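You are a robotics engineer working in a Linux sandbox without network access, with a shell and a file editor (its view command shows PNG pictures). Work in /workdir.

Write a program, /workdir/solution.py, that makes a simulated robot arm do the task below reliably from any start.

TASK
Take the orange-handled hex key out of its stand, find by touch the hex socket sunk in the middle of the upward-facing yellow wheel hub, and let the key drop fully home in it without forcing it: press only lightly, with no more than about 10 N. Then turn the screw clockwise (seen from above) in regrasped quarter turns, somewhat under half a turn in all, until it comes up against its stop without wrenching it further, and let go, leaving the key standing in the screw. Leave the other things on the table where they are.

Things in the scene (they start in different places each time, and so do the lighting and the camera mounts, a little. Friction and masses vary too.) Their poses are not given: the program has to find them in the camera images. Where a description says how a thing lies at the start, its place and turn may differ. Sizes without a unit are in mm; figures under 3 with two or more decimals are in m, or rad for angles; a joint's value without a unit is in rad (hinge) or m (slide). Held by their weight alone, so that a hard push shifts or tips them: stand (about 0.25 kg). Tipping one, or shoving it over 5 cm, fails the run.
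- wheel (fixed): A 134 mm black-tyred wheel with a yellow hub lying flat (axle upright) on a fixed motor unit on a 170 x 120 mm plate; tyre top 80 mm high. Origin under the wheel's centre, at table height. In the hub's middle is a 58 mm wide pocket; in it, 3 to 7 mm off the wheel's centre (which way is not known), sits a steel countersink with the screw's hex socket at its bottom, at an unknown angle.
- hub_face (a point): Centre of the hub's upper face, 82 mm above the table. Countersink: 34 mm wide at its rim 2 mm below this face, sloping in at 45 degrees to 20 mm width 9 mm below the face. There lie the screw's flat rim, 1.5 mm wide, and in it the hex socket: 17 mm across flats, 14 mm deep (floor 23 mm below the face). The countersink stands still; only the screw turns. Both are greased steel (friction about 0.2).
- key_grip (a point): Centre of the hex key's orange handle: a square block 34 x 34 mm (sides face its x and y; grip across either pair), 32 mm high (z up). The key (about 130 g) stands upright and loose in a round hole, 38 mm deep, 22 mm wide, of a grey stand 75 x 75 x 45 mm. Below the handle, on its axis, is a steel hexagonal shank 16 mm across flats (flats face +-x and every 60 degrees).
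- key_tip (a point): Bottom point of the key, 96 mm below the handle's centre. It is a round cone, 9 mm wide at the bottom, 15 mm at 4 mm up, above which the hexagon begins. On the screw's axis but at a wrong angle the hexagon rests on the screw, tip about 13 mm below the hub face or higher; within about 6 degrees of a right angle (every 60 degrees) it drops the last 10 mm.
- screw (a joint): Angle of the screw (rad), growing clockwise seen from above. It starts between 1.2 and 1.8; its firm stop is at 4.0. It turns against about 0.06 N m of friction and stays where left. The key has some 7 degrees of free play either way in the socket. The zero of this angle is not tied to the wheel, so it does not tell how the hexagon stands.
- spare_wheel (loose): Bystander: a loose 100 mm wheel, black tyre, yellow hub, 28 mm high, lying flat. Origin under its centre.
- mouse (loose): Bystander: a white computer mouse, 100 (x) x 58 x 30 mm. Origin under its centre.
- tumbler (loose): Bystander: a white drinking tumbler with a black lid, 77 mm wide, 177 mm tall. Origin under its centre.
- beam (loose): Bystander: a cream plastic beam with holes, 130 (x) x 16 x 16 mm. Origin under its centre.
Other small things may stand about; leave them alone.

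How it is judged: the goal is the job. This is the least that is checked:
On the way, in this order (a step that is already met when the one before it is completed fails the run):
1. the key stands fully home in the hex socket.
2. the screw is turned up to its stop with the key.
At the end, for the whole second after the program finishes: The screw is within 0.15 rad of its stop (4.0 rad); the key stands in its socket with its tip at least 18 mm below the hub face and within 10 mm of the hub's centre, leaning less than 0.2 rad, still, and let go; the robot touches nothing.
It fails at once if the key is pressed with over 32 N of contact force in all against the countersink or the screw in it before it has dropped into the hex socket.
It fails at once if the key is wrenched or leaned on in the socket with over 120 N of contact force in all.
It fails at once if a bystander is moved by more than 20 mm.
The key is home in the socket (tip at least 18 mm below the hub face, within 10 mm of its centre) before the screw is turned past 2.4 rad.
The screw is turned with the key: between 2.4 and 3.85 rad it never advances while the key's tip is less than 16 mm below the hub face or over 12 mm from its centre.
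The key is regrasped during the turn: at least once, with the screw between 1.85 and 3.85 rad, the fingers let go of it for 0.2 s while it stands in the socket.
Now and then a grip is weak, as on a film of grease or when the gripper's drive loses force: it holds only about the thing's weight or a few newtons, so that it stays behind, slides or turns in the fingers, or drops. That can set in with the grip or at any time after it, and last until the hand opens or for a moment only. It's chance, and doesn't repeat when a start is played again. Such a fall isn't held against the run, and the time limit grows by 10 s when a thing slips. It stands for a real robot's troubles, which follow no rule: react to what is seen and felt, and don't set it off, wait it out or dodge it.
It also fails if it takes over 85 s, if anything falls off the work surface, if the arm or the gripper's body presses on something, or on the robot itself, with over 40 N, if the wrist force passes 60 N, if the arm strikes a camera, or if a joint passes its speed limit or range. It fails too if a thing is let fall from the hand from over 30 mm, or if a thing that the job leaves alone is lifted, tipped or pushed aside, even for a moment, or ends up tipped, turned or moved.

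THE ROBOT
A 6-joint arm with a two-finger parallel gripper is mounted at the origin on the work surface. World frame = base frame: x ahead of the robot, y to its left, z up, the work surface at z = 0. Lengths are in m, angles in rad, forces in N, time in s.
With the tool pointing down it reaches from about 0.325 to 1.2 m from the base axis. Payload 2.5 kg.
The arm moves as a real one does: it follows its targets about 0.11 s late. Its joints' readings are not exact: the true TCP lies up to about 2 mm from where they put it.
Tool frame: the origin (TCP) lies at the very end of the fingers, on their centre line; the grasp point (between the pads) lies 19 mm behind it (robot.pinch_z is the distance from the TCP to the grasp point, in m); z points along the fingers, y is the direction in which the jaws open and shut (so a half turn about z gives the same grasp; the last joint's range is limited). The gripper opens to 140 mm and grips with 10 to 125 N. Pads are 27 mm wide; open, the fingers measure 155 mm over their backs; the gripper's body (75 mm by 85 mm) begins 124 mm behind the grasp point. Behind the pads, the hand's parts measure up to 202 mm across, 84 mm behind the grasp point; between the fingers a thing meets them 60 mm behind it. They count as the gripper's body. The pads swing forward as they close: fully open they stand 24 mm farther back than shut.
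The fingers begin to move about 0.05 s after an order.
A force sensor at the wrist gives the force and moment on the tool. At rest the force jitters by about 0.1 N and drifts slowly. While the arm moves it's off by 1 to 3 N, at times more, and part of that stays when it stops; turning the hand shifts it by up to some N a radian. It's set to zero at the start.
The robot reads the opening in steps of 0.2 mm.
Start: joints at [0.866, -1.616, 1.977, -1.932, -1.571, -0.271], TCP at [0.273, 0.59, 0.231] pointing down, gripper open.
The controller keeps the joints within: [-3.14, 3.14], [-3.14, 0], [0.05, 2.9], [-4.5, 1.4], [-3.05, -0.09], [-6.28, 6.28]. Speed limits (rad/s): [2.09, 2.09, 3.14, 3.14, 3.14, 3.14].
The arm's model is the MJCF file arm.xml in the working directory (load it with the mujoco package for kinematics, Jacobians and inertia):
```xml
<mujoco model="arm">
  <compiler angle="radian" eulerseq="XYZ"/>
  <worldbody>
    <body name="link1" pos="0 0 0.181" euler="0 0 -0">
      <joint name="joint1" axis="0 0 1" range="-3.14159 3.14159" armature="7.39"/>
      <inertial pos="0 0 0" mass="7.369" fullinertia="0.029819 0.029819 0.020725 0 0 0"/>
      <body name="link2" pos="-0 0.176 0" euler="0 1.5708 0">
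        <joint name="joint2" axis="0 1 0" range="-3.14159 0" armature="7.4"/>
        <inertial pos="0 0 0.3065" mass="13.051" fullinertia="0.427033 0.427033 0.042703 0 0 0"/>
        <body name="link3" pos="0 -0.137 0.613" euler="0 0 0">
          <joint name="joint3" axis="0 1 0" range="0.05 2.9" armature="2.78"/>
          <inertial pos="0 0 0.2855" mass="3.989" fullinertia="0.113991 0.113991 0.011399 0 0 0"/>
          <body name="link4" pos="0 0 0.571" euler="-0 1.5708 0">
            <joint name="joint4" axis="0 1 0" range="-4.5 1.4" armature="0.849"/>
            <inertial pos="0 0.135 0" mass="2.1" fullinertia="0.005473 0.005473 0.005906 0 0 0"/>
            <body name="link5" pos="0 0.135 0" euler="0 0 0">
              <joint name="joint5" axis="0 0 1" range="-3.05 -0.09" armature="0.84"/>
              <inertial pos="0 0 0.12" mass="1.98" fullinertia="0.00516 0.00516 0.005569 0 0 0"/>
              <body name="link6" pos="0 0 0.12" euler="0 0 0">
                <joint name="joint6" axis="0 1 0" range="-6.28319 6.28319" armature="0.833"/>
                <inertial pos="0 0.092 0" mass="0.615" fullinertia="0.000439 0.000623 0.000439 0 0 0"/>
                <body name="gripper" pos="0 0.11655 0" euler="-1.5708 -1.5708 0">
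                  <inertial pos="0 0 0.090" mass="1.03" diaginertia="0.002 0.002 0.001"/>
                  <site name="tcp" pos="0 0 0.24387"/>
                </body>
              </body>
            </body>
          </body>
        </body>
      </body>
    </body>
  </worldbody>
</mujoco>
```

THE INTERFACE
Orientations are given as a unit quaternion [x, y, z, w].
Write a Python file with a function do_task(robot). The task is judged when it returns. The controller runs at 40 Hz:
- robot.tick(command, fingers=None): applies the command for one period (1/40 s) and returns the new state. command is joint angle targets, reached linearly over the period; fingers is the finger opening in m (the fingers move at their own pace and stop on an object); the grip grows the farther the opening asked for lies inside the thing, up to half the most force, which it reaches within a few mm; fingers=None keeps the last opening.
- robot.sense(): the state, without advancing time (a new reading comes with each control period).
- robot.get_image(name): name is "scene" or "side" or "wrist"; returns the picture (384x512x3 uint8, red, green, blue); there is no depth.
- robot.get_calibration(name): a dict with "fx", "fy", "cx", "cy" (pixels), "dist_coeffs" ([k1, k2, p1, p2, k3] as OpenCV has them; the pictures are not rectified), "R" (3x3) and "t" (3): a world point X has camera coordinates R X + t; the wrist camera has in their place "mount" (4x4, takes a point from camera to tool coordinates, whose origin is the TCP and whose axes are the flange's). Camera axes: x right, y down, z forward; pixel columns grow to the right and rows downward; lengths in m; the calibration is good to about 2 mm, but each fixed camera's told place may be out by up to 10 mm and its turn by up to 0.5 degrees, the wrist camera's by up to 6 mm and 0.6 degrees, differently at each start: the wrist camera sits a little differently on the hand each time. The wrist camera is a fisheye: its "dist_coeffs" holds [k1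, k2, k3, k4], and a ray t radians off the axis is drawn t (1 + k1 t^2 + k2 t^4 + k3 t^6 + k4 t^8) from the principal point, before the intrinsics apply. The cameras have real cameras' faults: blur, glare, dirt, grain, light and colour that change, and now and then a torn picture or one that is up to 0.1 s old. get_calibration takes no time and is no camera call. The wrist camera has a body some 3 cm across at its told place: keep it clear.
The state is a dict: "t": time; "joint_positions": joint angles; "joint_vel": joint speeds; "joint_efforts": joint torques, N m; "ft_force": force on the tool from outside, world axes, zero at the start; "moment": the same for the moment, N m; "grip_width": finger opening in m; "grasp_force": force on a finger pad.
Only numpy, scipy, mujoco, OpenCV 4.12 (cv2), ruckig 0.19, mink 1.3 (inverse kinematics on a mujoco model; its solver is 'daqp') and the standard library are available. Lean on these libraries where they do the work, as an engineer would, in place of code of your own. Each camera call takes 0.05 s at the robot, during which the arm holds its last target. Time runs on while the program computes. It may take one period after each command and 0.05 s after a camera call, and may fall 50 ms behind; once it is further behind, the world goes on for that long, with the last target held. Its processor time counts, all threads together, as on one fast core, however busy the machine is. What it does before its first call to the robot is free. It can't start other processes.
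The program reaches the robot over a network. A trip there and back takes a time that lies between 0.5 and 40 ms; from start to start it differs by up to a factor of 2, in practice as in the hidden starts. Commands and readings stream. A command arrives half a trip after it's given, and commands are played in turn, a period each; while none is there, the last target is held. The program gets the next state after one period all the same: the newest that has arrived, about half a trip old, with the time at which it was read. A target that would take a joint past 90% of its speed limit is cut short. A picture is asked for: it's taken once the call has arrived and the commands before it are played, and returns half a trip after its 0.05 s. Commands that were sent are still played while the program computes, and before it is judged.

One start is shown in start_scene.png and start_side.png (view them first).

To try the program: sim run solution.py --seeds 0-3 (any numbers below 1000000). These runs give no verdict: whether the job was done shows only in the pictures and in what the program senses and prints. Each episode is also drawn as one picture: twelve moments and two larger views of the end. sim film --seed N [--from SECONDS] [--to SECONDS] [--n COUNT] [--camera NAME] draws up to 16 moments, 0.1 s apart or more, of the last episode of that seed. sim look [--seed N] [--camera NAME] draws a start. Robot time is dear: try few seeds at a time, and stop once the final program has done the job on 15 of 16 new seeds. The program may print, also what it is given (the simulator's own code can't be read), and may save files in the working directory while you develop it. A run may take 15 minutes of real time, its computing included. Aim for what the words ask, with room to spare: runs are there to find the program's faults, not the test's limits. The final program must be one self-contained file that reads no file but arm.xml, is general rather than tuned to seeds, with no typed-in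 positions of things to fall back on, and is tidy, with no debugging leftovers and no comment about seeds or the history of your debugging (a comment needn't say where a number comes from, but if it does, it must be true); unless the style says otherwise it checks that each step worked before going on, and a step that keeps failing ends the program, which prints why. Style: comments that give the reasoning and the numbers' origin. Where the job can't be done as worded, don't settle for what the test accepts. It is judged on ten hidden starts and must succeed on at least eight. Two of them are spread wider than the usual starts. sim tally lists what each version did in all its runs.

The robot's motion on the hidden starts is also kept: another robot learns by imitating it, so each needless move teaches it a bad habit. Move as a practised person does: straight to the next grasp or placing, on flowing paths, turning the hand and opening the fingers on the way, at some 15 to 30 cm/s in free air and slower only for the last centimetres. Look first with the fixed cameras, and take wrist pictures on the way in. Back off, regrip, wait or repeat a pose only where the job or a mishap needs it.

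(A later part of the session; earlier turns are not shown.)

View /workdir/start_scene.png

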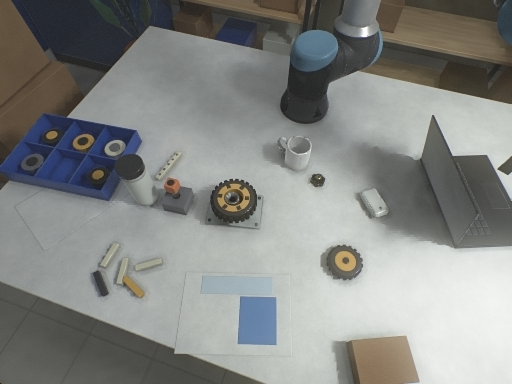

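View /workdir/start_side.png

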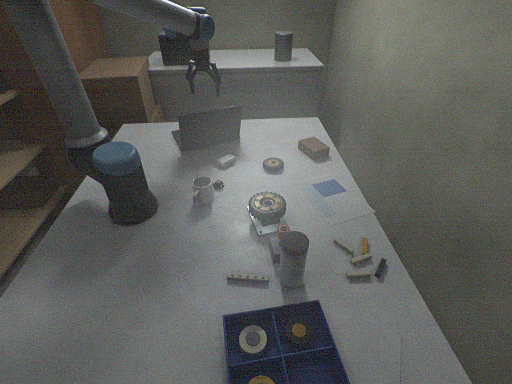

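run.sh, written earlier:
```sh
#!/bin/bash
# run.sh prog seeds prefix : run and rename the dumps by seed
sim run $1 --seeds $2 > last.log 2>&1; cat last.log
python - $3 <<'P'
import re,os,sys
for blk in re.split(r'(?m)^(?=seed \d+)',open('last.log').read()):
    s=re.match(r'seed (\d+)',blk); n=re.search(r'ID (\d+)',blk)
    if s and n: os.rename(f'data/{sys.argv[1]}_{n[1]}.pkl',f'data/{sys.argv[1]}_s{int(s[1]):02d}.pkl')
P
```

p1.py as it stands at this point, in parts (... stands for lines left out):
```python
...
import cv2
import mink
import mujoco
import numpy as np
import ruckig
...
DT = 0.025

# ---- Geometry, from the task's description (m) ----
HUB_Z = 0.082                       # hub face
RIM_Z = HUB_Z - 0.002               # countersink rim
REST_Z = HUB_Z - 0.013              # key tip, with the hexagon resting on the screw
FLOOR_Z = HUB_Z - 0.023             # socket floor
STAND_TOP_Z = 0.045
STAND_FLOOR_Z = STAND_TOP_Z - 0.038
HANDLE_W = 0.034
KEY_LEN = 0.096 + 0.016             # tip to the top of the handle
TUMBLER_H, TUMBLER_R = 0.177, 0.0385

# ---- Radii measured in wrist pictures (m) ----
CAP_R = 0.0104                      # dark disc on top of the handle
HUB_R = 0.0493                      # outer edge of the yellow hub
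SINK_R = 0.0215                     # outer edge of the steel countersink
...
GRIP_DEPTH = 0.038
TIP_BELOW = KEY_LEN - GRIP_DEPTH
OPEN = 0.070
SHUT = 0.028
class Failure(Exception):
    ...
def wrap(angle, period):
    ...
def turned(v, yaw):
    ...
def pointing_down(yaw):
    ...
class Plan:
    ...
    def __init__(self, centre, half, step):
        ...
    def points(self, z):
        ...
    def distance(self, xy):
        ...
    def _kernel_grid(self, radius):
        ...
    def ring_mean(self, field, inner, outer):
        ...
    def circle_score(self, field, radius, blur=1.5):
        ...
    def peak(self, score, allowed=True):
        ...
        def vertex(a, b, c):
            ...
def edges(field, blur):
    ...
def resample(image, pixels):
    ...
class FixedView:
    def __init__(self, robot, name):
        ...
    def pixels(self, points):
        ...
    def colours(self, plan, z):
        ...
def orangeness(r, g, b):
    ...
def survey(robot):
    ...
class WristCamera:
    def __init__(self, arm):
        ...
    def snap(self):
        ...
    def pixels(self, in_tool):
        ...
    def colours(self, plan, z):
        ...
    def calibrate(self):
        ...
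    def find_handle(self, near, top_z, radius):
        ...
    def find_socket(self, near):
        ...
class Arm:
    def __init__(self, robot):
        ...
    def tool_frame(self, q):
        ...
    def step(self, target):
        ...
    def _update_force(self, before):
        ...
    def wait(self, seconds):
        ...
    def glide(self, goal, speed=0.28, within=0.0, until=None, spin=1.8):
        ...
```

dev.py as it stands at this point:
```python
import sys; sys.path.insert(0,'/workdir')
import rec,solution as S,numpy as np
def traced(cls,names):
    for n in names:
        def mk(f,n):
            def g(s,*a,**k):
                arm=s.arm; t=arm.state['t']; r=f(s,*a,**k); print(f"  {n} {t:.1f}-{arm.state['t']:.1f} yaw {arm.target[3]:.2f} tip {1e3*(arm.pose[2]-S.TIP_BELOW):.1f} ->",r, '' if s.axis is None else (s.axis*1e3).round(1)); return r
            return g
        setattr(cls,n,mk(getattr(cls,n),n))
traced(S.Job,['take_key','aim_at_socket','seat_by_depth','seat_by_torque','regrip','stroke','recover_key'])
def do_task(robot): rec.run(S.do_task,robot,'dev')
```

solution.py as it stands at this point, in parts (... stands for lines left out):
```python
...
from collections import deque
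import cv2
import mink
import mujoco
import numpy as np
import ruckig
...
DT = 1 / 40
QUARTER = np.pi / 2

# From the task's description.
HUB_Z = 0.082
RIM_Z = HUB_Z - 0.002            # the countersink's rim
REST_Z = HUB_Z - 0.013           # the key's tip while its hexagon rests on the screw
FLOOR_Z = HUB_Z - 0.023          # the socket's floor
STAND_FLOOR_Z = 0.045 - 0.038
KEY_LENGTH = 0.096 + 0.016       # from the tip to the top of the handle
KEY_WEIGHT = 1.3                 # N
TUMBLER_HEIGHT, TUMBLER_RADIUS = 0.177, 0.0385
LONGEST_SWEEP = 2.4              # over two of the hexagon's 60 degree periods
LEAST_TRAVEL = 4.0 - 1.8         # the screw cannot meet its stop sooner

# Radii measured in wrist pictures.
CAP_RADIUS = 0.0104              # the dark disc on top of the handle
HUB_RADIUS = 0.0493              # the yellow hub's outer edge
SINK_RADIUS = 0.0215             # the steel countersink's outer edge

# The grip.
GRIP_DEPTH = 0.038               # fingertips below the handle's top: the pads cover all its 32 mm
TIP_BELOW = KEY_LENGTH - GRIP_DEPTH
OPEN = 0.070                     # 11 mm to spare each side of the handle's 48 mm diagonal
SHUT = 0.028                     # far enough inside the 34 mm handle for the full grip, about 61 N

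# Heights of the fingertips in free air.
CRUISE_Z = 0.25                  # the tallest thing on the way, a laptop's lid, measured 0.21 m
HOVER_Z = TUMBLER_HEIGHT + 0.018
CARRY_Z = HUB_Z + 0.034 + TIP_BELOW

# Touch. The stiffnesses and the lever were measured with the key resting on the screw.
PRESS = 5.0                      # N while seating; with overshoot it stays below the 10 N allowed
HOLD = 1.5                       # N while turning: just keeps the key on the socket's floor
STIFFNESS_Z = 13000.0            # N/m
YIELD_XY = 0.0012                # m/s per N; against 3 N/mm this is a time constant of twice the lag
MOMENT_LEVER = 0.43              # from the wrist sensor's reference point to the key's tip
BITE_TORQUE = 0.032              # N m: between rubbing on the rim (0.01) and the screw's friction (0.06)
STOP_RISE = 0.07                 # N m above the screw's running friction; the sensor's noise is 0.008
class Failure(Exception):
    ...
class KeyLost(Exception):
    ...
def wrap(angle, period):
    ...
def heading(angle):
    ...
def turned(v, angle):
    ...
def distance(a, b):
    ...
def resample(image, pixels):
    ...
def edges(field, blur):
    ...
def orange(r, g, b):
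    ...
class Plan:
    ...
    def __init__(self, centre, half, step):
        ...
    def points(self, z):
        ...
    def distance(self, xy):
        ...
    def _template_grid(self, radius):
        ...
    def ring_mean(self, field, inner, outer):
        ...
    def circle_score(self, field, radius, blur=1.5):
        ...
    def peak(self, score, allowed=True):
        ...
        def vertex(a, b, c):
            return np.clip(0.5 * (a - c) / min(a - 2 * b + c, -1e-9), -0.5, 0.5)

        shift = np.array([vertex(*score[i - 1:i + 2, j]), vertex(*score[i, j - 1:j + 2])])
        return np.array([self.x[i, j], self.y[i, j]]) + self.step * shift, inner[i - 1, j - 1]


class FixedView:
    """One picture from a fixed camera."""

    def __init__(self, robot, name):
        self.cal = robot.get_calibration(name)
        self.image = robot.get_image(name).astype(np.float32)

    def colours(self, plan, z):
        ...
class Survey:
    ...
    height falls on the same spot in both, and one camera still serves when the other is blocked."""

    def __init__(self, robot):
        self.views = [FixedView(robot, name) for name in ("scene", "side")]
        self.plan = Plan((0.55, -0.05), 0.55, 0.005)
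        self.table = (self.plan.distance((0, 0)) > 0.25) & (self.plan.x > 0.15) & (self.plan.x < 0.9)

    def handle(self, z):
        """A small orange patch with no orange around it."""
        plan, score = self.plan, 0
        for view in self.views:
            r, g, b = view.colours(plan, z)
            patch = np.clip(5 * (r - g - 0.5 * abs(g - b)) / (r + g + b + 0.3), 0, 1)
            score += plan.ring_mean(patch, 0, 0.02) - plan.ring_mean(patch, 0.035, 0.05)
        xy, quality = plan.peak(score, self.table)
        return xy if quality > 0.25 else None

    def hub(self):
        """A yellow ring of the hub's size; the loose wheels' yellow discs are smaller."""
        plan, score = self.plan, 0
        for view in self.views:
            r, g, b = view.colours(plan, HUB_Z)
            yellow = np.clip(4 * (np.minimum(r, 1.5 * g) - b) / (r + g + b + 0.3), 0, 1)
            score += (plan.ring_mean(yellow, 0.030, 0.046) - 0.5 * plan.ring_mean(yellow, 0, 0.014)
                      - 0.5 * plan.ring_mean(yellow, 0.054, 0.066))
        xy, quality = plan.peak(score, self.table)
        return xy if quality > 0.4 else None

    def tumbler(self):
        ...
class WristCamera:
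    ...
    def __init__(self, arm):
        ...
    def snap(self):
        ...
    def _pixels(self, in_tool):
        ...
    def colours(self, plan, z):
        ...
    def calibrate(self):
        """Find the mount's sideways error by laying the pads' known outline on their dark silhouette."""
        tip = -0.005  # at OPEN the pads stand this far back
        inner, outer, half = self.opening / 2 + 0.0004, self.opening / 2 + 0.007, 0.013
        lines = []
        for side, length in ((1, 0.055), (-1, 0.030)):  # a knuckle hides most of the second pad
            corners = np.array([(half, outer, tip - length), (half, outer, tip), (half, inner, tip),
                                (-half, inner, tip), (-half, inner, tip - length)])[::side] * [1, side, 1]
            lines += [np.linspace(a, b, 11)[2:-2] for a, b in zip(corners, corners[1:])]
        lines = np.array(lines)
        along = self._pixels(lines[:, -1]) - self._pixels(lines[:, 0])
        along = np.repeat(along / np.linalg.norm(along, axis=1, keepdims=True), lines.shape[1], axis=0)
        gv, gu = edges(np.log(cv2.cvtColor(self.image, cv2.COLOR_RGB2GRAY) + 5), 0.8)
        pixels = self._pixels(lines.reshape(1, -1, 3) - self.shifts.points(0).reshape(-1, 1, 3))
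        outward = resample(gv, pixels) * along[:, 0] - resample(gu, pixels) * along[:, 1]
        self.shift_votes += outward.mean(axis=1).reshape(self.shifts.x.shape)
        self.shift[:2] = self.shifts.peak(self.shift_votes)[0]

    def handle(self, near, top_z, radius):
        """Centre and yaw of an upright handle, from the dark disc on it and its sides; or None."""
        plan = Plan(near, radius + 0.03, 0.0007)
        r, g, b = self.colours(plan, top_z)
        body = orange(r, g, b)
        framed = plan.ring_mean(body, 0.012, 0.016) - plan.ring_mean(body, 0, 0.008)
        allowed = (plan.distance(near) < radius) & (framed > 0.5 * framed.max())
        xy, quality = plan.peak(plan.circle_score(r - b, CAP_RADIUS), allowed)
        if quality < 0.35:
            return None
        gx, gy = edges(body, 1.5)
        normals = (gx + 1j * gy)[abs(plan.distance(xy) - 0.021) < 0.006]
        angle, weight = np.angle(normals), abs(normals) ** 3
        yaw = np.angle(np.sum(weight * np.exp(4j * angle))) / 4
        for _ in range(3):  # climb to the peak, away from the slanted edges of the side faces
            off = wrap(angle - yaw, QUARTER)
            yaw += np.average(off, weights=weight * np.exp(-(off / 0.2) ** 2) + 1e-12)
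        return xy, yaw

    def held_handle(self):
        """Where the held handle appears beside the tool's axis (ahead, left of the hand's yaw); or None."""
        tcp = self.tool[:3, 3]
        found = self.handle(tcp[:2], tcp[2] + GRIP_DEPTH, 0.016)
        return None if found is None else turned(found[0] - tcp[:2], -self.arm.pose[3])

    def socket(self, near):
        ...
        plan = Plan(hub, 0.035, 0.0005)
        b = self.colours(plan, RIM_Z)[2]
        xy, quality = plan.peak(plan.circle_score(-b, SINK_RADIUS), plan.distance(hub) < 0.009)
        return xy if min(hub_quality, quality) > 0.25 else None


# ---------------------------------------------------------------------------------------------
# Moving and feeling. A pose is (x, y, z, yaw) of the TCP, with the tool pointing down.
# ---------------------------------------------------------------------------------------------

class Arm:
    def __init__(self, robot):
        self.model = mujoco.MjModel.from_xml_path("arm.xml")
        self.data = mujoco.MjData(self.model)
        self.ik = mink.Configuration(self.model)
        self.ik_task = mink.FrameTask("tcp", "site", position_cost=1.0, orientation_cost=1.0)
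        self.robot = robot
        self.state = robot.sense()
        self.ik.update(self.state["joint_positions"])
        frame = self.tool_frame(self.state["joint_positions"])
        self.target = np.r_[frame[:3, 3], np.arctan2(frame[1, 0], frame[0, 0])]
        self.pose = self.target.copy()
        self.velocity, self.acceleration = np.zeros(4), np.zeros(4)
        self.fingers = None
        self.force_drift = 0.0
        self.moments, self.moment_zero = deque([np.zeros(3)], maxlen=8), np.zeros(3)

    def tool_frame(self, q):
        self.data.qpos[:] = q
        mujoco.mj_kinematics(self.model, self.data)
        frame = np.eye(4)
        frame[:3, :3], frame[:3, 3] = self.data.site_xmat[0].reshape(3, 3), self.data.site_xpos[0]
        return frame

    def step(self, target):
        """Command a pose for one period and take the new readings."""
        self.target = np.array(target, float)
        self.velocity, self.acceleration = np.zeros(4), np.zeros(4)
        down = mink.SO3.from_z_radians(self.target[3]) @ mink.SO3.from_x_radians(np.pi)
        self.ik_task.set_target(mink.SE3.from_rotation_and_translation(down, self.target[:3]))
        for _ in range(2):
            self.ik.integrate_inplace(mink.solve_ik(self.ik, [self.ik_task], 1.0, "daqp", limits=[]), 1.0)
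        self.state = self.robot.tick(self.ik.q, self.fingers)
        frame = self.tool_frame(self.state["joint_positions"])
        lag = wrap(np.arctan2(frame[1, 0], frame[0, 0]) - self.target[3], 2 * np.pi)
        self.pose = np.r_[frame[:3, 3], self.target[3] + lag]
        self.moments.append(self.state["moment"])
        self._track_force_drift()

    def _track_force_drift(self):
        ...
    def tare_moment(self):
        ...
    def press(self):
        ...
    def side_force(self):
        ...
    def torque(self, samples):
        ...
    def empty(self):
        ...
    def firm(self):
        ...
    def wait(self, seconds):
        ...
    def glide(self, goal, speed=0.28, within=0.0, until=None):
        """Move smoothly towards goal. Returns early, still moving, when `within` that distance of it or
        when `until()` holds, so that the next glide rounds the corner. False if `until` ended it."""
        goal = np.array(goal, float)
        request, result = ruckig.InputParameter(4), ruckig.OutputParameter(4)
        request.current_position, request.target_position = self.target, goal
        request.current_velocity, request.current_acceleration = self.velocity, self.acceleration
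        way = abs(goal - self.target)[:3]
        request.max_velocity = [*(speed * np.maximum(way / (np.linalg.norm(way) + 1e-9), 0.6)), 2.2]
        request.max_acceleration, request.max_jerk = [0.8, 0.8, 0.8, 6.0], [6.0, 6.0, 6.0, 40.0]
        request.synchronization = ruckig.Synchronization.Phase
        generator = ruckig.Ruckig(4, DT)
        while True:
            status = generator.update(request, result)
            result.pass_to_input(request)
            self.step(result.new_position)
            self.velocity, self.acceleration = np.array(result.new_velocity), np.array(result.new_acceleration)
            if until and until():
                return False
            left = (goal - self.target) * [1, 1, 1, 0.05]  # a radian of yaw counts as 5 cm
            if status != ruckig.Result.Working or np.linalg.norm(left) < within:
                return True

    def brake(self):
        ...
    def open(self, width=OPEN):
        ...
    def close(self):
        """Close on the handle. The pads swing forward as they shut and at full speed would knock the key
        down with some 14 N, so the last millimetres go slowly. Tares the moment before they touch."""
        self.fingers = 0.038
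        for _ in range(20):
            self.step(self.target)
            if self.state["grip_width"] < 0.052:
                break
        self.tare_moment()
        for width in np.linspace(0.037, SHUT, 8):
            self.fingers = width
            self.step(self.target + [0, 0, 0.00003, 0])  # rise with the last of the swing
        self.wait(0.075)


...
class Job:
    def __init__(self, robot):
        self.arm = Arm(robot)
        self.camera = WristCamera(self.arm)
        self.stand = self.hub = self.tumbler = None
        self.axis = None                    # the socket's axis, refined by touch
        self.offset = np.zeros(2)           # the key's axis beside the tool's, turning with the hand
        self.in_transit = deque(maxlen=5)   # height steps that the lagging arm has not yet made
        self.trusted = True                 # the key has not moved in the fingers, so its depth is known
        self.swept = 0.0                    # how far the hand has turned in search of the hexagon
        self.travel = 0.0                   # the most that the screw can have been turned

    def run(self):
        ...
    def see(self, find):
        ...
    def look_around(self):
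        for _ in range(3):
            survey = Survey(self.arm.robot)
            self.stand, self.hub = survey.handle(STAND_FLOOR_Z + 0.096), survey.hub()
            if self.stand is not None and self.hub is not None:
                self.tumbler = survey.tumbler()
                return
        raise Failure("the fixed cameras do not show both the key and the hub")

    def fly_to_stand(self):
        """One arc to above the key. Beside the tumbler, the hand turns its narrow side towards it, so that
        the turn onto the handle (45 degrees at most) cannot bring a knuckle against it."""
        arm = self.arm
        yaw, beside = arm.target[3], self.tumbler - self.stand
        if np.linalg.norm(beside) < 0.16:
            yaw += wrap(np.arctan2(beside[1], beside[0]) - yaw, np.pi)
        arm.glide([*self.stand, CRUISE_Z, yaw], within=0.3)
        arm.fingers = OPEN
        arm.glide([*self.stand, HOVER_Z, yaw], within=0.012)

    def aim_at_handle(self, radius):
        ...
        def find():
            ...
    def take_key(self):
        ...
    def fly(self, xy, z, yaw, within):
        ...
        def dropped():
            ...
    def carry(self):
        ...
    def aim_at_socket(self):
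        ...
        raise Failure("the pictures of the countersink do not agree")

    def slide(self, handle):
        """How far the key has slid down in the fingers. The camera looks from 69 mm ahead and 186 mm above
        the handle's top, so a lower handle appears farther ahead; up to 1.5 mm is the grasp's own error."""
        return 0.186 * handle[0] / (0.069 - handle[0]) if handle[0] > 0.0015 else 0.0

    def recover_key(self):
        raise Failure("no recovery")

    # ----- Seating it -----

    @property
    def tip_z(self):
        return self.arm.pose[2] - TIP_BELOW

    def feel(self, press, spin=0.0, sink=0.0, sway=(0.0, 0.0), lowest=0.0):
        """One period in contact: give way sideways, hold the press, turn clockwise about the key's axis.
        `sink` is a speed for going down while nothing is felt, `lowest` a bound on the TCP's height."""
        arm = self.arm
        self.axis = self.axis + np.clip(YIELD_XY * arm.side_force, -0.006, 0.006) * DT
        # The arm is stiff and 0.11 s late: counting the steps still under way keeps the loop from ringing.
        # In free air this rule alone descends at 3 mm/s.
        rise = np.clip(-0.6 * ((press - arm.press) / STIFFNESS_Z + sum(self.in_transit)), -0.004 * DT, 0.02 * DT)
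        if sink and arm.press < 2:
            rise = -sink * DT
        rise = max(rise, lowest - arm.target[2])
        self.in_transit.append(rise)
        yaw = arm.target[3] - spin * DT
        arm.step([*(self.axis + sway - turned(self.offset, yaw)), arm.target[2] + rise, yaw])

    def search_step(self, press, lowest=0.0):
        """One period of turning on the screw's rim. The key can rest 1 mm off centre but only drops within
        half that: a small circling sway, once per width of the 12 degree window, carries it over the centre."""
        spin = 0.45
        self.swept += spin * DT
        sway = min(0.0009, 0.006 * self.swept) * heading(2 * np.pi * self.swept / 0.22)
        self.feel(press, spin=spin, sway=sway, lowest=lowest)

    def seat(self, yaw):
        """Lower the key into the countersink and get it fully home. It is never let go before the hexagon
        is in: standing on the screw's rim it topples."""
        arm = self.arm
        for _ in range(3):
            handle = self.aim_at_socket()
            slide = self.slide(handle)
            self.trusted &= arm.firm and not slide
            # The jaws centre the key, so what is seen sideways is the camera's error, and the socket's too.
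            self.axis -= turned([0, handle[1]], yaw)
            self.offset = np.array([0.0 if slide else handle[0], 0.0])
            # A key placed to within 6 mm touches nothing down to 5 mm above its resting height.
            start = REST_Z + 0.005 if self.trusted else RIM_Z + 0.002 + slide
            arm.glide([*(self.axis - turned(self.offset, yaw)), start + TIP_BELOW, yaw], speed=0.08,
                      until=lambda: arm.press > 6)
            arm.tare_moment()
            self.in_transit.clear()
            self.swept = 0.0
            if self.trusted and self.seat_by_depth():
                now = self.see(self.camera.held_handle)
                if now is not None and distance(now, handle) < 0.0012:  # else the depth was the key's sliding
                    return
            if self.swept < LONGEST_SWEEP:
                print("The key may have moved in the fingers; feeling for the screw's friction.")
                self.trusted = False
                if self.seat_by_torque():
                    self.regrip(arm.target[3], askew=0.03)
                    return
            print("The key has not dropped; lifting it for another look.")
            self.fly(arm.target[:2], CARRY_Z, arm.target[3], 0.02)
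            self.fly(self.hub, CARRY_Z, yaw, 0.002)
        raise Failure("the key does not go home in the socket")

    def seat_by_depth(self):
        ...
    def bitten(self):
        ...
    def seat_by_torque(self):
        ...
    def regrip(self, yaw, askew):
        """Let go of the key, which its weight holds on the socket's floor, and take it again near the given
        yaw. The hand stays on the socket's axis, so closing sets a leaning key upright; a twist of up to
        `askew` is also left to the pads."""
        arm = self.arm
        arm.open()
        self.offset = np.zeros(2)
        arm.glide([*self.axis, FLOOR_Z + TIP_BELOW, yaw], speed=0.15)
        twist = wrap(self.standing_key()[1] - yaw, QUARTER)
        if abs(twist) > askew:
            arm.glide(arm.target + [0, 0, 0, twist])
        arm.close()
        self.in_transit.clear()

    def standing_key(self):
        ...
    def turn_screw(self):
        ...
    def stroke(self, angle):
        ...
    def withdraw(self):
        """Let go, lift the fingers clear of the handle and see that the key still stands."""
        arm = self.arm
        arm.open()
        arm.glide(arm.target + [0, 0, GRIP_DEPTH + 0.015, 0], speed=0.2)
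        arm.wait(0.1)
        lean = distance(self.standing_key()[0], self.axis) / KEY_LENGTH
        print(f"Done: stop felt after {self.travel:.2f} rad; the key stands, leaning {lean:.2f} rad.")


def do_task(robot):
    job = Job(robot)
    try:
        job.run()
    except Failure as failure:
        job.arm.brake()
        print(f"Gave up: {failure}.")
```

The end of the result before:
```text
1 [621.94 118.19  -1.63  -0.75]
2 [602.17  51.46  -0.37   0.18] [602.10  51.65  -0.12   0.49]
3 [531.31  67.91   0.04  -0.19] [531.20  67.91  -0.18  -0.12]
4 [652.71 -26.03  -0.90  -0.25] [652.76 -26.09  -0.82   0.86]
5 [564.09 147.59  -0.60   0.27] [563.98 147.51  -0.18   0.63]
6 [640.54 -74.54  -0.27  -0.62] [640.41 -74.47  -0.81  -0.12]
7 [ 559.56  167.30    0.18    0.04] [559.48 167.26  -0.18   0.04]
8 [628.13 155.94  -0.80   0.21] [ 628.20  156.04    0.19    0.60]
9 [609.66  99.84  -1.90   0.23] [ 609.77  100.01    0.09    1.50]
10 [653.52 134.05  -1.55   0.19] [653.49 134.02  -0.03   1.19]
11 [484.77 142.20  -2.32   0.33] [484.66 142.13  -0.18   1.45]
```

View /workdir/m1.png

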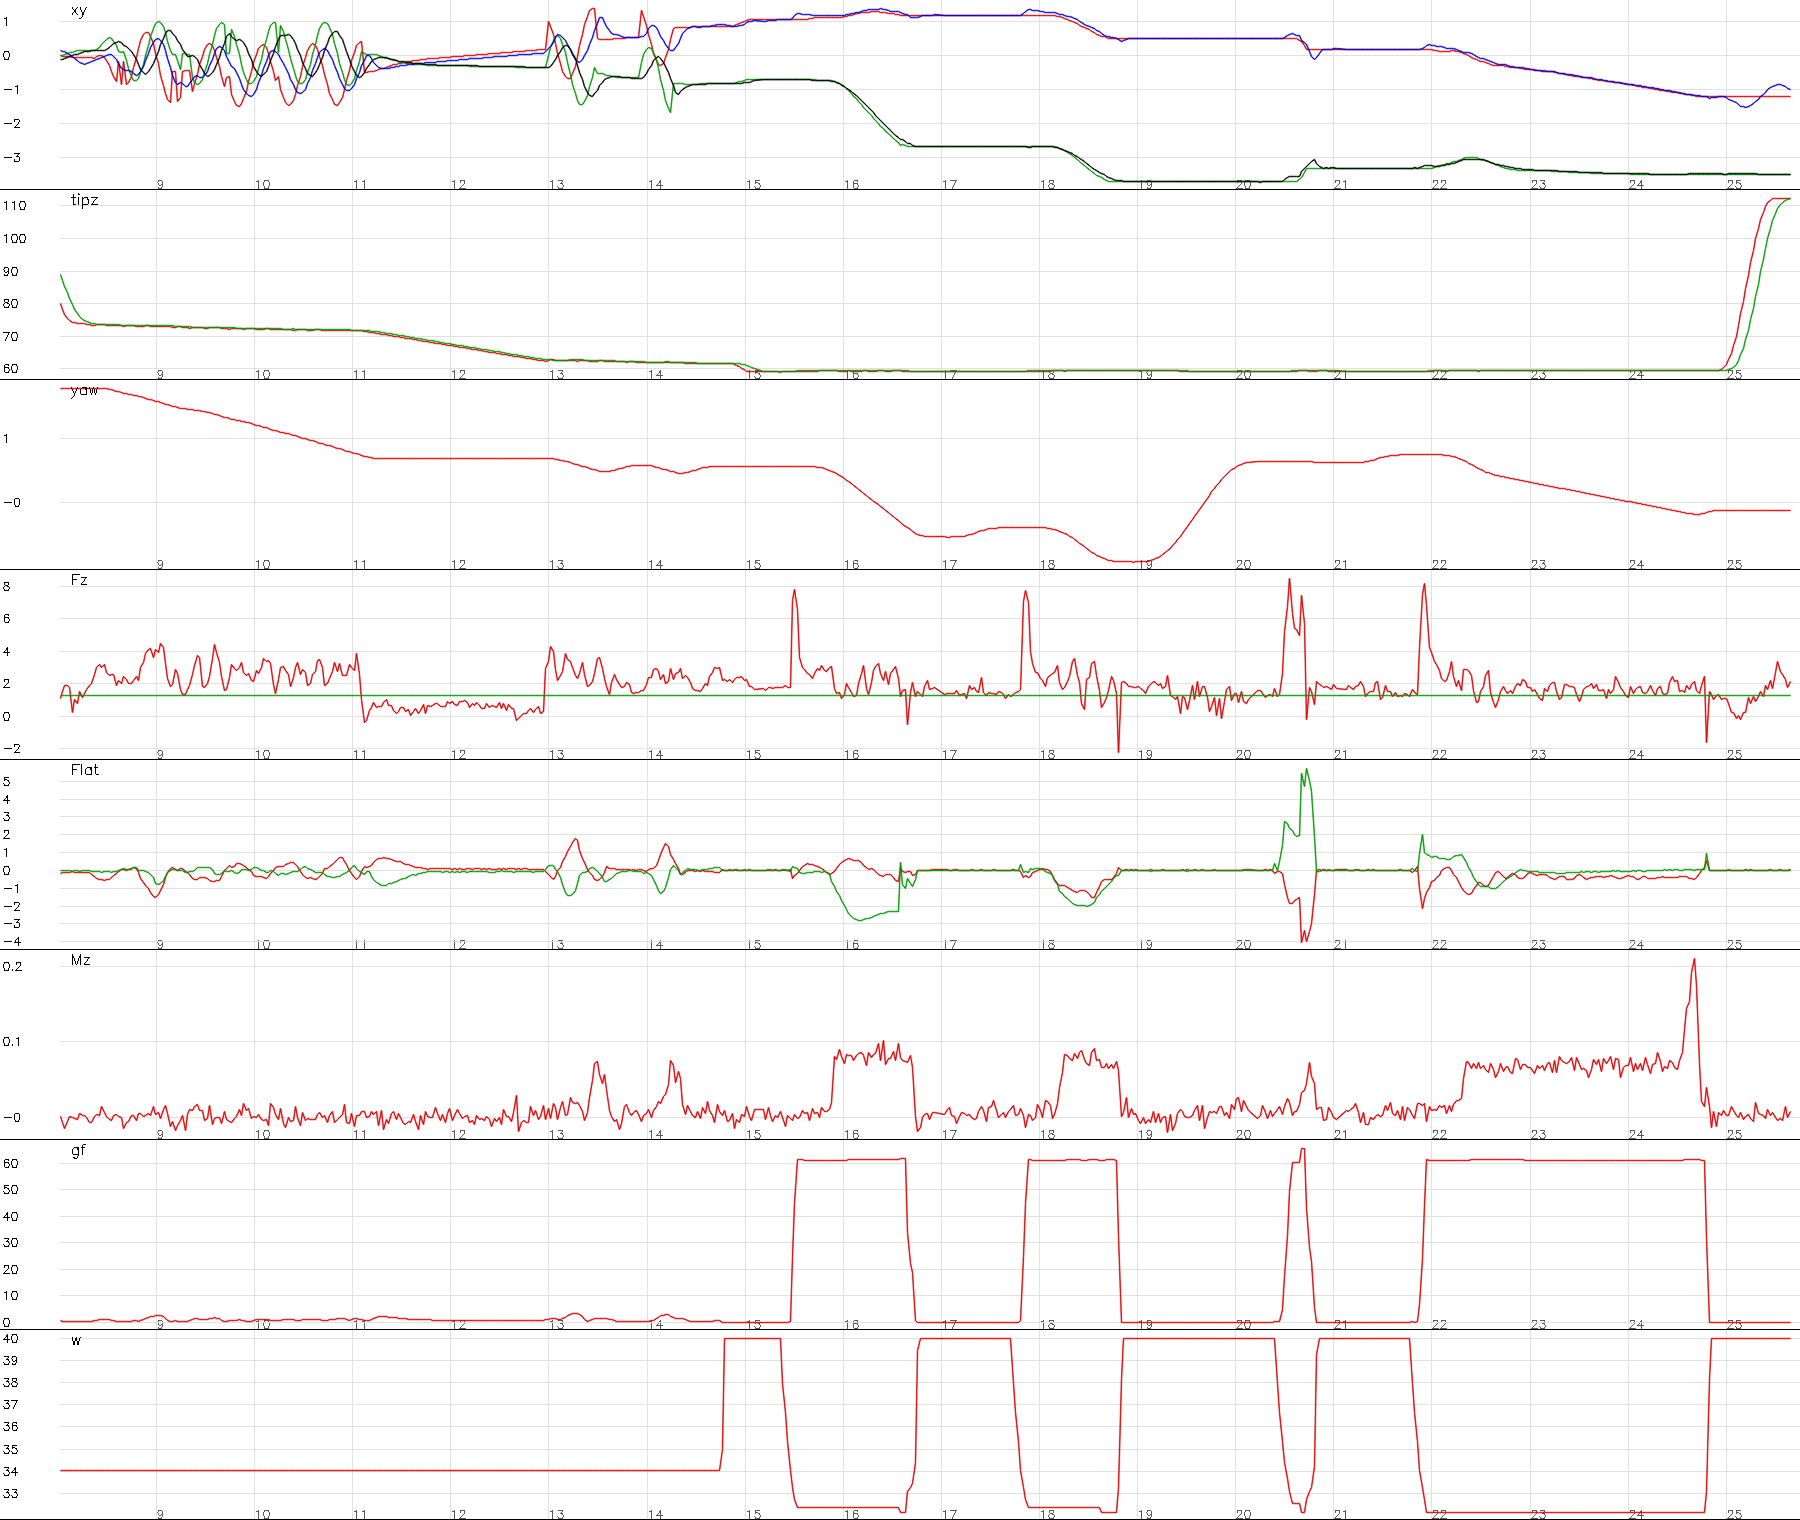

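```bash
cd /workdir; cat > ed.py <<'E'
s=open('solution.py').read()
def rep(a,b):
    global s
    assert s.count(a)==1,(s.count(a),a); s=s.replace(a,b)
def between(a,b,new):
    global s
    i=s.index(a); j=s.index(b,i); s=s[:i]+new+s[j:]
def save(): open('solution.py','w').write(s)
E
python - <<'E'
from ed import *
rep("STAND_FLOOR_Z = 0.045 - 0.038\nKEY_LENGTH = 0.096 + 0.016       # from the tip to the top of the handle",
"STAND_TOP_Z = 0.045\nSTAND_FLOOR_Z = STAND_TOP_Z - 0.038\nKEY_REACH = 0.096                # from the tip to the handle's centre\nKEY_LENGTH = KEY_REACH + 0.016   # from the tip to the handle's top")
rep("STAND_FLOOR_Z + 0.096)","STAND_FLOOR_Z + KEY_REACH)")
rep("# Radii measured",'''# A fallen key rests on an edge of its handle and on the end of its shank, 8 mm thick to the axis.
LYING_Z = 0.019                  # the handle's centre above what it lies on
LYING_SLOPE = 0.12               # the shank's dip

# Radii measured''')
rep("self.shift[:2] = self.shifts.peak(self.shift_votes)[0]","""# Compared with the axis that the key turns about, this fit reads 0.5 mm too far ahead.
        self.shift[:2] = self.shifts.peak(self.shift_votes)[0] - [0.0005, 0]""")
between("        if quality < 0.35:","    def held_handle",'''        return (xy, square_yaw(plan, body, xy)) if quality > 0.35 else None

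    def lying_key(self, near, z):
        """Centre of a lying key's handle, taken to be at height z, and the bearing of its shank; or None."""
        plan = Plan(near, 0.15, 0.001)
        r, g, b = self.colours(plan, z)
        body = orange(r, g, b) / (r + 0.3 * r.mean())
        rough, strength = plan.peak(plan.ring_mean(body, 0, 0.015), plan.distance(near) < 0.06)
        if strength < 0.08:
            return None
        patch = (body > 0.5 * strength) & (plan.distance(rough) < 0.035)
        xy = np.array([plan.x[patch].mean(), plan.y[patch].mean()])
        # The shank leaves square to one side: a bar 16 mm wide that differs from both its surroundings.
        light = cv2.GaussianBlur(np.log(g + 5), (0, 0), 1.5)
        along, across = np.meshgrid(np.linspace(0.025, 0.08, 24), [-0.014, -0.004, 0.004, 0.014])

        def bar(bearing):
            points = xy + along[..., None] * heading(bearing) + across[..., None] * heading(bearing + QUARTER)
            left, *middle, right = resample(light, (points - [plan.x[0, 0], plan.y[0, 0]])[..., ::-1] / plan.step)
            return np.minimum(abs(left - middle[0]), abs(right - middle[1])).clip(0, 0.5).mean()

        sides = square_yaw(plan, body, xy) + QUARTER * np.arange(4)
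        return xy, max((sides[:, None] + np.linspace(-0.12, 0.12, 13)).ravel(), key=bar)

''')
rep("class FixedView:",'''def square_yaw(plan, body, xy):
    """Yaw, to within quarter turns, of the handle's sides in a top view of its colour."""
    gx, gy = edges(body, 1.5)
    normals = (gx + 1j * gy)[abs(plan.distance(xy) - 0.021) < 0.006]
    angle, weight = np.angle(normals), abs(normals) ** 3
    yaw = np.angle(np.sum(weight * np.exp(4j * angle))) / 4
    for _ in range(3):  # climb to the peak, away from the slanted edges of the side faces
        off = wrap(angle - yaw, QUARTER)
        yaw += np.average(off, weights=weight * np.exp(-(off / 0.2) ** 2) + 1e-12)
    return yaw


class FixedView:''')
rep('''    def handle(self, z):
        """A small orange patch with no orange around it."""''','''    def handle(self, z):
        """A small orange patch with no orange around it: its place and score."""''')
rep('''        xy, quality = plan.peak(score, self.table)
        return xy if quality > 0.25 else None''','''        return plan.peak(score, self.table)''')
rep('''discs are smaller."""''','''discs are smaller. Place and score."""''')
rep('''        xy, quality = plan.peak(score, self.table)
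        return xy if quality > 0.4 else None''','''        return plan.peak(score, self.table)''')
between("            self.stand, self.hub = survey.handle","                self.tumbler =",'''            self.stand, key_score = survey.handle(STAND_FLOOR_Z + KEY_REACH)
            self.hub, hub_score = survey.hub()
            if key_score > 0.25 and hub_score > 0.4:  # clutter scored up to 0.21 and 0.34, the things 0.65 or more
''')
# poses with tilt
rep("# Moving and feeling. A pose is (x, y, z, yaw) of the TCP, with the tool pointing down.","""# Moving and feeling. A pose is (x, y, z, yaw, tilt) of the TCP. Without a tilt the tool points down;
# a positive one swings the fingers ahead, towards the wrist camera's side.""")
rep("class Arm:\n",'''def full_pose(pose):
    return np.r_[pose, 0.0][:5]


def finger_direction(yaw, tilt):
    return np.r_[np.sin(tilt) * heading(yaw), -np.cos(tilt)]


class Arm:
''')
rep("self.target = np.r_[frame[:3, 3], np.arctan2(frame[1, 0], frame[0, 0])]","self.target = np.r_[frame[:3, 3], np.arctan2(frame[1, 0], frame[0, 0]), 0.0]")
between("    def step(self, target):","        self.moments.append",'''    def solve(self, configuration, pose):
        """Move a mink configuration to a pose near the one it has."""
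        rotation = (mink.SO3.from_z_radians(pose[3]) @ mink.SO3.from_x_radians(np.pi)
                    @ mink.SO3.from_y_radians(pose[4]))
        self.ik_task.set_target(mink.SE3.from_rotation_and_translation(rotation, pose[:3]))
        for _ in range(2):
            change = mink.solve_ik(configuration, [self.ik_task], 1.0, "daqp", damping=1e-6, limits=[])
            configuration.integrate_inplace(change, 1.0)

    def clearance(self, pose, obstacles):
        """Least gap at a pose between hand and wrist, as balls, and upright cylinders (xy, radius, height).
        Minus infinity where the arm cannot take the pose with ease."""
        if np.linalg.norm(pose[:2] - 0.36 * finger_direction(*pose[3:])[:2]) < 0.33:  # the wrist's inner reach
            return -np.inf
        trial = mink.Configuration(self.model, self.ik.q)
        for waypoint in np.linspace(self.target, pose, 10):
            self.solve(trial, waypoint)
        low, high = self.model.jnt_range.T
        if np.any(trial.q < low + 0.15) or np.any(trial.q > high - 0.15):
            return -np.inf
        frame = self.tool_frame(trial.q)
        balls = [(frame[:3, :3] @ centre + frame[:3, 3], radius) for *centre, radius in HAND_BALLS]
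        balls += [(self.data.body(name).xpos, 0.07) for name in ("link4", "link5", "link6")]
        return min(np.hypot(max(distance(centre[:2], xy) - width, 0), max(centre[2] - height, 0)) - radius
                   for centre, radius in balls for xy, width, height in obstacles)

    def step(self, target):
        """Command a pose for one period and take the new readings."""
        self.target = full_pose(target)
        self.velocity, self.acceleration = np.zeros(5), np.zeros(5)
        self.solve(self.ik, self.target)
        self.state = self.robot.tick(self.ik.q, self.fingers)
        frame = self.tool_frame(self.state["joint_positions"])
        lag = wrap(np.arctan2(frame[1, 0], frame[0, 0]) - self.target[3], 2 * np.pi)
        self.pose = np.r_[frame[:3, 3], self.target[3] + lag]
''')
rep("np.zeros(4), np.zeros(4)","np.zeros(5), np.zeros(5)")
rep("# Heights of the fingertips",'''# The hand at OPEN as balls (x, y, z, radius) in the tool frame: pads, knuckles, body and camera.
HAND_BALLS = [(0, side * y, z, radius) for side in (-1, 1) for y, z, radius in
              ((0.035, -0.02, 0.013), (0.045, -0.07, 0.02), (0.055, -0.11, 0.025))]
HAND_BALLS += [(0, 0, -0.17, 0.05), (0, 0, -0.26, 0.055), (0.069, -0.019, -0.224, 0.025)]

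# Heights of the fingertips''')
rep("        goal = np.array(goal, float)\n","        goal = full_pose(goal)\n        spin = 1.2 if goal[4] or self.target[4] else 2.2  # a tilted hand swings the whole wrist round\n")
rep("InputParameter(4), ruckig.OutputParameter(4)","InputParameter(5), ruckig.OutputParameter(5)")
rep("0.6)), 2.2]","0.6)), spin, 0.8]")
rep("        request.max_acceleration, request.max_jerk = [0.8, 0.8, 0.8, 6.0], [6.0, 6.0, 6.0, 40.0]\n","        request.max_acceleration = [0.8, 0.8, 0.8, 2.7 * spin, 2.0]\n        request.max_jerk = [6.0, 6.0, 6.0, 18 * spin, 15.0]\n")
rep("Ruckig(4, DT)","Ruckig(5, DT)")
rep("[1, 1, 1, 0.05]  # a radian of yaw counts","[1, 1, 1, 0.05, 0.05]  # a radian counts")
rep("[0, 0, 0.00003, 0]","[0, 0, 0.00003, 0, 0]")
rep("[0, 0, 0, twist]","[0, 0, 0, twist, 0]")
rep("[0, 0, GRIP_DEPTH + 0.015, 0]","[0, 0, GRIP_DEPTH + 0.015, 0, 0]")
# incremental sway
rep("sink=0.0, sway=(0.0, 0.0), lowest","sink=0.0, lowest")
rep("self.axis + sway - turned","self.axis - turned")
between("        spin = 0.45\n","    def seat(",'''        def sway():
            return min(0.0009, 0.006 * self.swept) * heading(2 * np.pi * self.swept / 0.22)

        spin, before = 0.45, sway()
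        self.swept += spin * DT
        self.axis = self.axis + sway() - before
        self.feel(press, spin=spin, lowest=lowest)

''')
rep('''    def recover_key(self):
        raise Failure("no recovery")

''','')
rep('''    def fly_to_stand(self):''','''    def fly_to_stand(self, height=CRUISE_Z):''')
rep("        yaw, beside = arm.target[3], self.tumbler - self.stand","        yaw = np.clip(arm.target[3], -0.5, 2.5)  # leaves the last joint room for the search and the turns\n        beside = self.tumbler - self.stand")
rep("    def fly_to_stand(self, height=CRUISE_Z):","    def fly_to_stand(self):")
rep('''

def do_task''','''
    # ----- A fallen key -----

    def recover_key(self):
        """Get the key back into its stand, and the hand above it."""
        arm = self.arm
        arm.brake()
        arm.open()
        for _ in range(3):
            arm.glide([*arm.target[:2], CRUISE_Z, *arm.target[3:]], within=0.05)
            arm.glide([*arm.target[:2], CRUISE_Z, arm.target[3]])
            survey = Survey(arm.robot)
            upright = survey.handle(STAND_FLOOR_Z + KEY_REACH)[0]
            if distance(upright, self.stand) < 0.025 or self.stand_up(survey):
                self.fly_to_stand()
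                return
            arm.brake()
            arm.open()
        raise Failure("the fallen key cannot be picked up")

    def stand_up(self, survey):
        """Grip the lying key with the hand leaning back over its handle, swing it upright and put it in the
        stand. The hand's lean then takes only what is left of the quarter turn. True if all went well."""
        arm = self.arm
        ground, rough = HUB_Z, survey.handle(HUB_Z + LYING_Z)[0]
        if distance(rough, self.hub) > 0.067:  # it is not on the wheel
            ground, rough = 0.0, survey.handle(LYING_Z)[0]
        arm.glide([*rough, HOVER_Z, arm.target[3]])
        arm.wait(0.2)
        found = self.see(lambda: self.camera.lying_key(rough, ground + LYING_Z))
        if found is None:
            return False
        centre, yaw = np.r_[found[0], ground + LYING_Z], wrap(found[1], 2 * np.pi)
        fixed = [(self.hub, 0.067, HUB_Z), (self.tumbler, TUMBLER_RADIUS + 0.015, TUMBLER_HEIGHT)]

        def gripping(tilt):  # as deep as leaves 4 mm under the corners of the 27 mm pads
            depth = (LYING_Z - 0.004 - 0.0135 * np.sin(tilt)) / np.cos(tilt)
            return np.r_[centre + depth * finger_direction(yaw, tilt), yaw, tilt]

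        beside = fixed[bool(ground):] + [(self.stand, 0.045, STAND_TOP_Z)]
        grip = next((pose for pose in map(gripping, (0.7, 0.5, 0.3)) if arm.clearance(pose, beside) > 0), None)
        if grip is None:
            raise Failure("the fallen key lies where the hand has no room")
        depth, tilt = distance(grip[:3], centre), grip[4] - QUARTER + LYING_SLOPE

        def placing(bearing):
            handle = np.r_[self.stand, STAND_TOP_Z - 0.02 + KEY_REACH]
            return np.r_[handle + depth * finger_direction(bearing, tilt), bearing, tilt]

        bearings = sorted(np.linspace(-np.pi, np.pi, 13), key=lambda bearing: abs(bearing - yaw))
        place = next((pose for pose in map(placing, bearings) if arm.clearance(pose, fixed) > 0.02), None)
        if place is None:
            raise Failure("there is no room to stand the fallen key up")

        def at_height(pose, z):
            return np.r_[pose[:2], z, pose[3:]]

        arm.glide(at_height(grip, HOVER_Z), within=0.01)
        arm.glide(at_height(grip, grip[2] + 0.04), within=0.005, until=lambda: arm.press > 12)
        arm.glide(grip, speed=0.025, until=lambda: arm.press > 6)
        arm.close()
        if not arm.firm:
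            return False
        over = TUMBLER_HEIGHT + KEY_LENGTH
        for pose, within in ((at_height(grip, over), 0.08), (at_height(place, over), 0.01),
                             (at_height(place, place[2] + 0.035), 0.0)):
            if not arm.glide(pose, within=within, until=lambda: arm.empty):
                return False
        self.poke_into_stand(place)
        arm.open()
        arm.glide(arm.target - np.r_[0.05 * finger_direction(*place[3:]), 0, 0], within=0.01)
        arm.glide(at_height(arm.target, CRUISE_Z), within=0.05)
        return True

    def poke_into_stand(self, place):
        """Feel the tip 20 mm into the hole. The jaws fix it sideways, so it can only be off fore or aft;
        its cone finds the hole from 6 mm."""
        arm = self.arm
        for shift in (0.0, 0.009, -0.009, 0.018, -0.018):
            arm.glide(place + np.r_[shift * heading(place[3]), 0.028, 0, 0])
            arm.wait(0.2)
            zero, blocked = arm.state["ft_force"], 0.0
            while blocked < 0.5:
                if arm.target[2] < place[2] or arm.empty:
                    return
                force = arm.state["ft_force"] - zero
                blocked = blocked + DT if force[2] > 2 else 0.0
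                sink = 0.01 if force[2] < 2 else 0.0003 * (5 - force[2])
                arm.step(arm.target + np.r_[YIELD_XY * force[:2], -sink, 0, 0] * DT)
            arm.glide(arm.target + [0, 0, 0.008, 0, 0])
        raise Failure("the key does not go back into its stand")


def do_task''')
save()
E
sed -i "s/'recover_key'\]/'recover_key','stand_up','poke_into_stand']/" dev.py
cat >> dev.py <<'E'
_l=S.WristCamera.lying_key
def lk(s,*a):
    r=_l(s,*a); print('  lying',a,r); return r
S.WristCamera.lying_key=lk
E
cat > devdrop.py <<'E'
# development only: imitates a drop during the carry by opening the fingers a little, once
import sys; sys.path.insert(0,'/workdir')
import dev,rec,solution as S,numpy as np
st=dict(t=None,n=0)
_c=S.Job.carry
def carry(s):
    if st['t'] is None: st['t']=s.arm.state['t']
    return _c(s)
S.Job.carry=carry
def do_task(robot):
    dl=[.3,.5,.7][int(abs(robot.get_calibration('scene')['t'][0])*1e7)%3]; print('drop after',dl)
    def hook(r,f):
        if st['t'] and dl<r.log[-1]['t']-st['t']<dl+.2: return .0345
        return f
    rec.run(S.do_task,robot,'dev',hook)
E
./run.sh devdrop.py 12-15 dev
```

```text
seed 12: ran (15.91 s, 0.29 s of it while the program computed)
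  peaks (forces smoothed over 0.04 s; joint_speed as a share of its limit): {'wrist_N': 3.46, 'joint_speed': 0.4}
  printed:
    drop after 0.7
      take_key 3.5-6.0 yaw 1.03 tip 51.5 -> None 
    The key was lost from the hand.
      lying (array([0.4444, 0.0473]), 0.019) None
      lying (array([0.4444, 0.0473]), 0.019) None
      lying (array([0.4444, 0.0473]), 0.019) None
      stand_up 8.4-9.8 yaw 1.03 tip 121.0 -> False 
      lying (array([0.4444, 0.0459]), 0.019) None
      lying (array([0.4444, 0.0459]), 0.019) None
      lying (array([0.4444, 0.0459]), 0.019) None
      stand_up 10.7-12.1 yaw 1.03 tip 121.0 -> False 
      lying (array([0.4445, 0.0476]), 0.019) None
      lying (array([0.4445, 0.0476]), 0.019) None
      lying (array([0.4445, 0.0476]), 0.019) None
      stand_up 12.9-14.3 yaw 1.03 tip 121.0 -> False 
    Gave up: the fallen key cannot be picked up.
    ID 2287007
seed 13: ran (69.68 s, 0.07 s of it while the program computed)
  peaks (forces smoothed over 0.04 s; joint_speed as a share of its limit): {'wrist_N': 56.42, 'joint_speed': 0.69}
  printed:
    drop after 0.5
    The grip gave way over the stand; gripping again.
      take_key 3.9-11.3 yaw 1.33 tip 53.4 -> None 
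    The key was lost from the hand.
      lying (array([ 0.5095, -0.1225]), 0.019) (array([ 0.5137, -0.1297]), np.float64(4.692664231840295))
      poke_into_stand 24.6-28.0 yaw -1.57 tip 41.8 -> None 
      stand_up 13.5-29.0 yaw -1.57 tip 106.7 -> True 
      recover_key 12.2-30.2 yaw -0.57 tip 137.1 -> None 
      take_key 30.2-33.0 yaw 0.06 tip 53.4 -> None 
      aim_at_socket 35.0-35.4 yaw 0.06 tip 106.5 -> [-0.0005  0.0001] [627.1  71. ]
      seat_by_depth 36.0-48.6 yaw -1.69 tip 59.5 -> True [625.3  83.5]
      stroke 48.6-49.1 yaw -1.73 tip 59.7 -> jammed [626.3  83.5]
    The turn was cut short (jammed); gripping again.
      regrip 49.1-49.9 yaw -1.73 tip 59.3 -> None [626.3  83.5]
      stroke 49.9-50.3 yaw -1.78 tip 59.6 -> jammed [627.2  83.4]
    The turn was cut short (jammed); gripping again.
      regrip 50.3-51.0 yaw -1.78 tip 59.3 -> None [627.2  83.4]
      stroke 51.0-51.5 yaw -1.82 tip 59.6 -> jammed [628.2  83.2]
    The turn was cut short (jammed); gripping again.
      regrip 51.5-52.2 yaw -1.82 tip 59.3 -> None [628.2  83.2]
      stroke 52.2-52.6 yaw -1.86 tip 59.6 -> jammed [629.1  82.9]
    The turn was cut short (jammed); gripping again.
      regrip 52.6-53.4 yaw -1.86 tip 59.3 -> None [629.1  82.9]
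      stroke 53.4-53.8 yaw -1.92 tip 59.6 -> jammed [630.2  82.4]
    The turn was cut short (jammed); gripping again.
      regrip 53.8-54.5 yaw -1.92 tip 59.3 -> None [630.2  82.4]
      stroke 54.5-55.0 yaw -1.98 tip 59.6 -> jammed [631.2  81.8]
    The turn was cut short (jammed); gripping again.
      regrip 55.0-55.7 yaw -1.98 tip 59.3 -> None [631.2  81.8]
      stroke 55.7-55.8 yaw -2.01 tip 59.3 -> slipped [631.2  81.8]
    The turn was cut short (slipped); gripping again.
      regrip 55.8-57.7 yaw -0.44 tip 59.4 -> None [631.2  81.8]
      stroke 57.7-58.1 yaw -0.73 tip 59.5 -> slipped [629.9  80.1]
    The turn was cut short (slipped); gripping again.
      regrip 58.1-59.5 yaw -0.58 tip 59.4 -> None [629.9  80.1]
      stroke 59.5-62.8 yaw -1.88 tip 59.8 -> done [635.2  70.6]
      regrip 62.8-64.7 yaw -0.31 tip 59.4 -> None [635.2  70.6]
      stroke 64.7-67.3 yaw -0.97 tip 59.5 -> stop [632.5  64.2]
    Done: stop felt after 3.58 rad; the key stands, leaning 0.04 rad.
    ID 1583029
seed 14: ran (34.48 s)
  peaks (forces smoothed over 0.04 s; joint_speed as a share of its limit): {'wrist_N': 19.31, 'joint_speed': 0.47}
  printed:
    drop after 0.7
      take_key 3.6-6.0 yaw 0.98 tip 51.5 -> None 
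    The key was lost from the hand.
      lying (array([ 0.5505, -0.035 ]), 0.019) (array([ 0.5518, -0.0414]), np.float64(4.279945987459046))
    Gave up: the key does not go back into its stand.
    ID 1832000
seed 15: ran (58.36 s)
  peaks (forces smoothed over 0.04 s; joint_speed as a share of its limit): {'wrist_N': 13.21, 'joint_speed': 0.69}
  printed:
    drop after 0.7
      take_key 3.7-6.2 yaw 1.13 tip 49.6 -> None 
    The key was lost from the hand.
      lying (array([ 0.5248, -0.0466]), 0.019) (array([ 0.5233, -0.0558]), np.float64(4.18755385160051))
      poke_into_stand 20.0-23.4 yaw -2.09 tip 42.7 -> None 
      stand_up 8.6-24.4 yaw -2.09 tip 101.4 -> True 
      recover_key 7.2-26.0 yaw -0.58 tip 134.7 -> None 
      take_key 26.0-28.5 yaw -0.56 tip 49.6 -> None 
      aim_at_socket 30.2-30.6 yaw -0.56 tip 111.5 -> [ 0.0018 -0.0009] [550.5  63.1]
    The key may have moved in the fingers; feeling for the screw's friction.
      seat_by_torque 31.2-43.7 yaw -2.43 tip 59.5 -> True [550.6  72.3]
      regrip 43.7-44.9 yaw -2.39 tip 59.5 -> None [550.6  72.3]
      stroke 44.9-45.5 yaw -2.53 tip 59.7 -> jammed [552.7  70.6]
    The turn was cut short (jammed); gripping again.
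      regrip 45.5-46.2 yaw -2.53 tip 59.5 -> None [552.7  70.6]
      stroke 46.2-47.6 yaw -3.75 tip 59.7 -> done [556.8  64. ]
      regrip 47.6-49.5 yaw -2.18 tip 59.3 -> None [556.8  64. ]
      stroke 49.5-50.1 yaw -2.46 tip 59.3 -> slipped [555.9  63.7]
    The turn was cut short (slipped); gripping again.
      regrip 50.1-51.6 yaw -2.26 tip 59.3 -> None [555.9  63.7]
      stroke 51.6-56.0 yaw -3.47 tip 59.4 -> stop [553.5  57.1]
    Done: stop felt after 3.31 rad; the key stands, leaning 0.05 rad.
    ID 1587092
seed 12 drawn, picture: /workdir/pics/film_64_12.png
seed 13 drawn, picture: /workdir/pics/film_64_13.png
seed 14 drawn, picture: /workdir/pics/film_64_14.png
seed 15 drawn, picture: /workdir/pics/film_64_15.png
4 run
```

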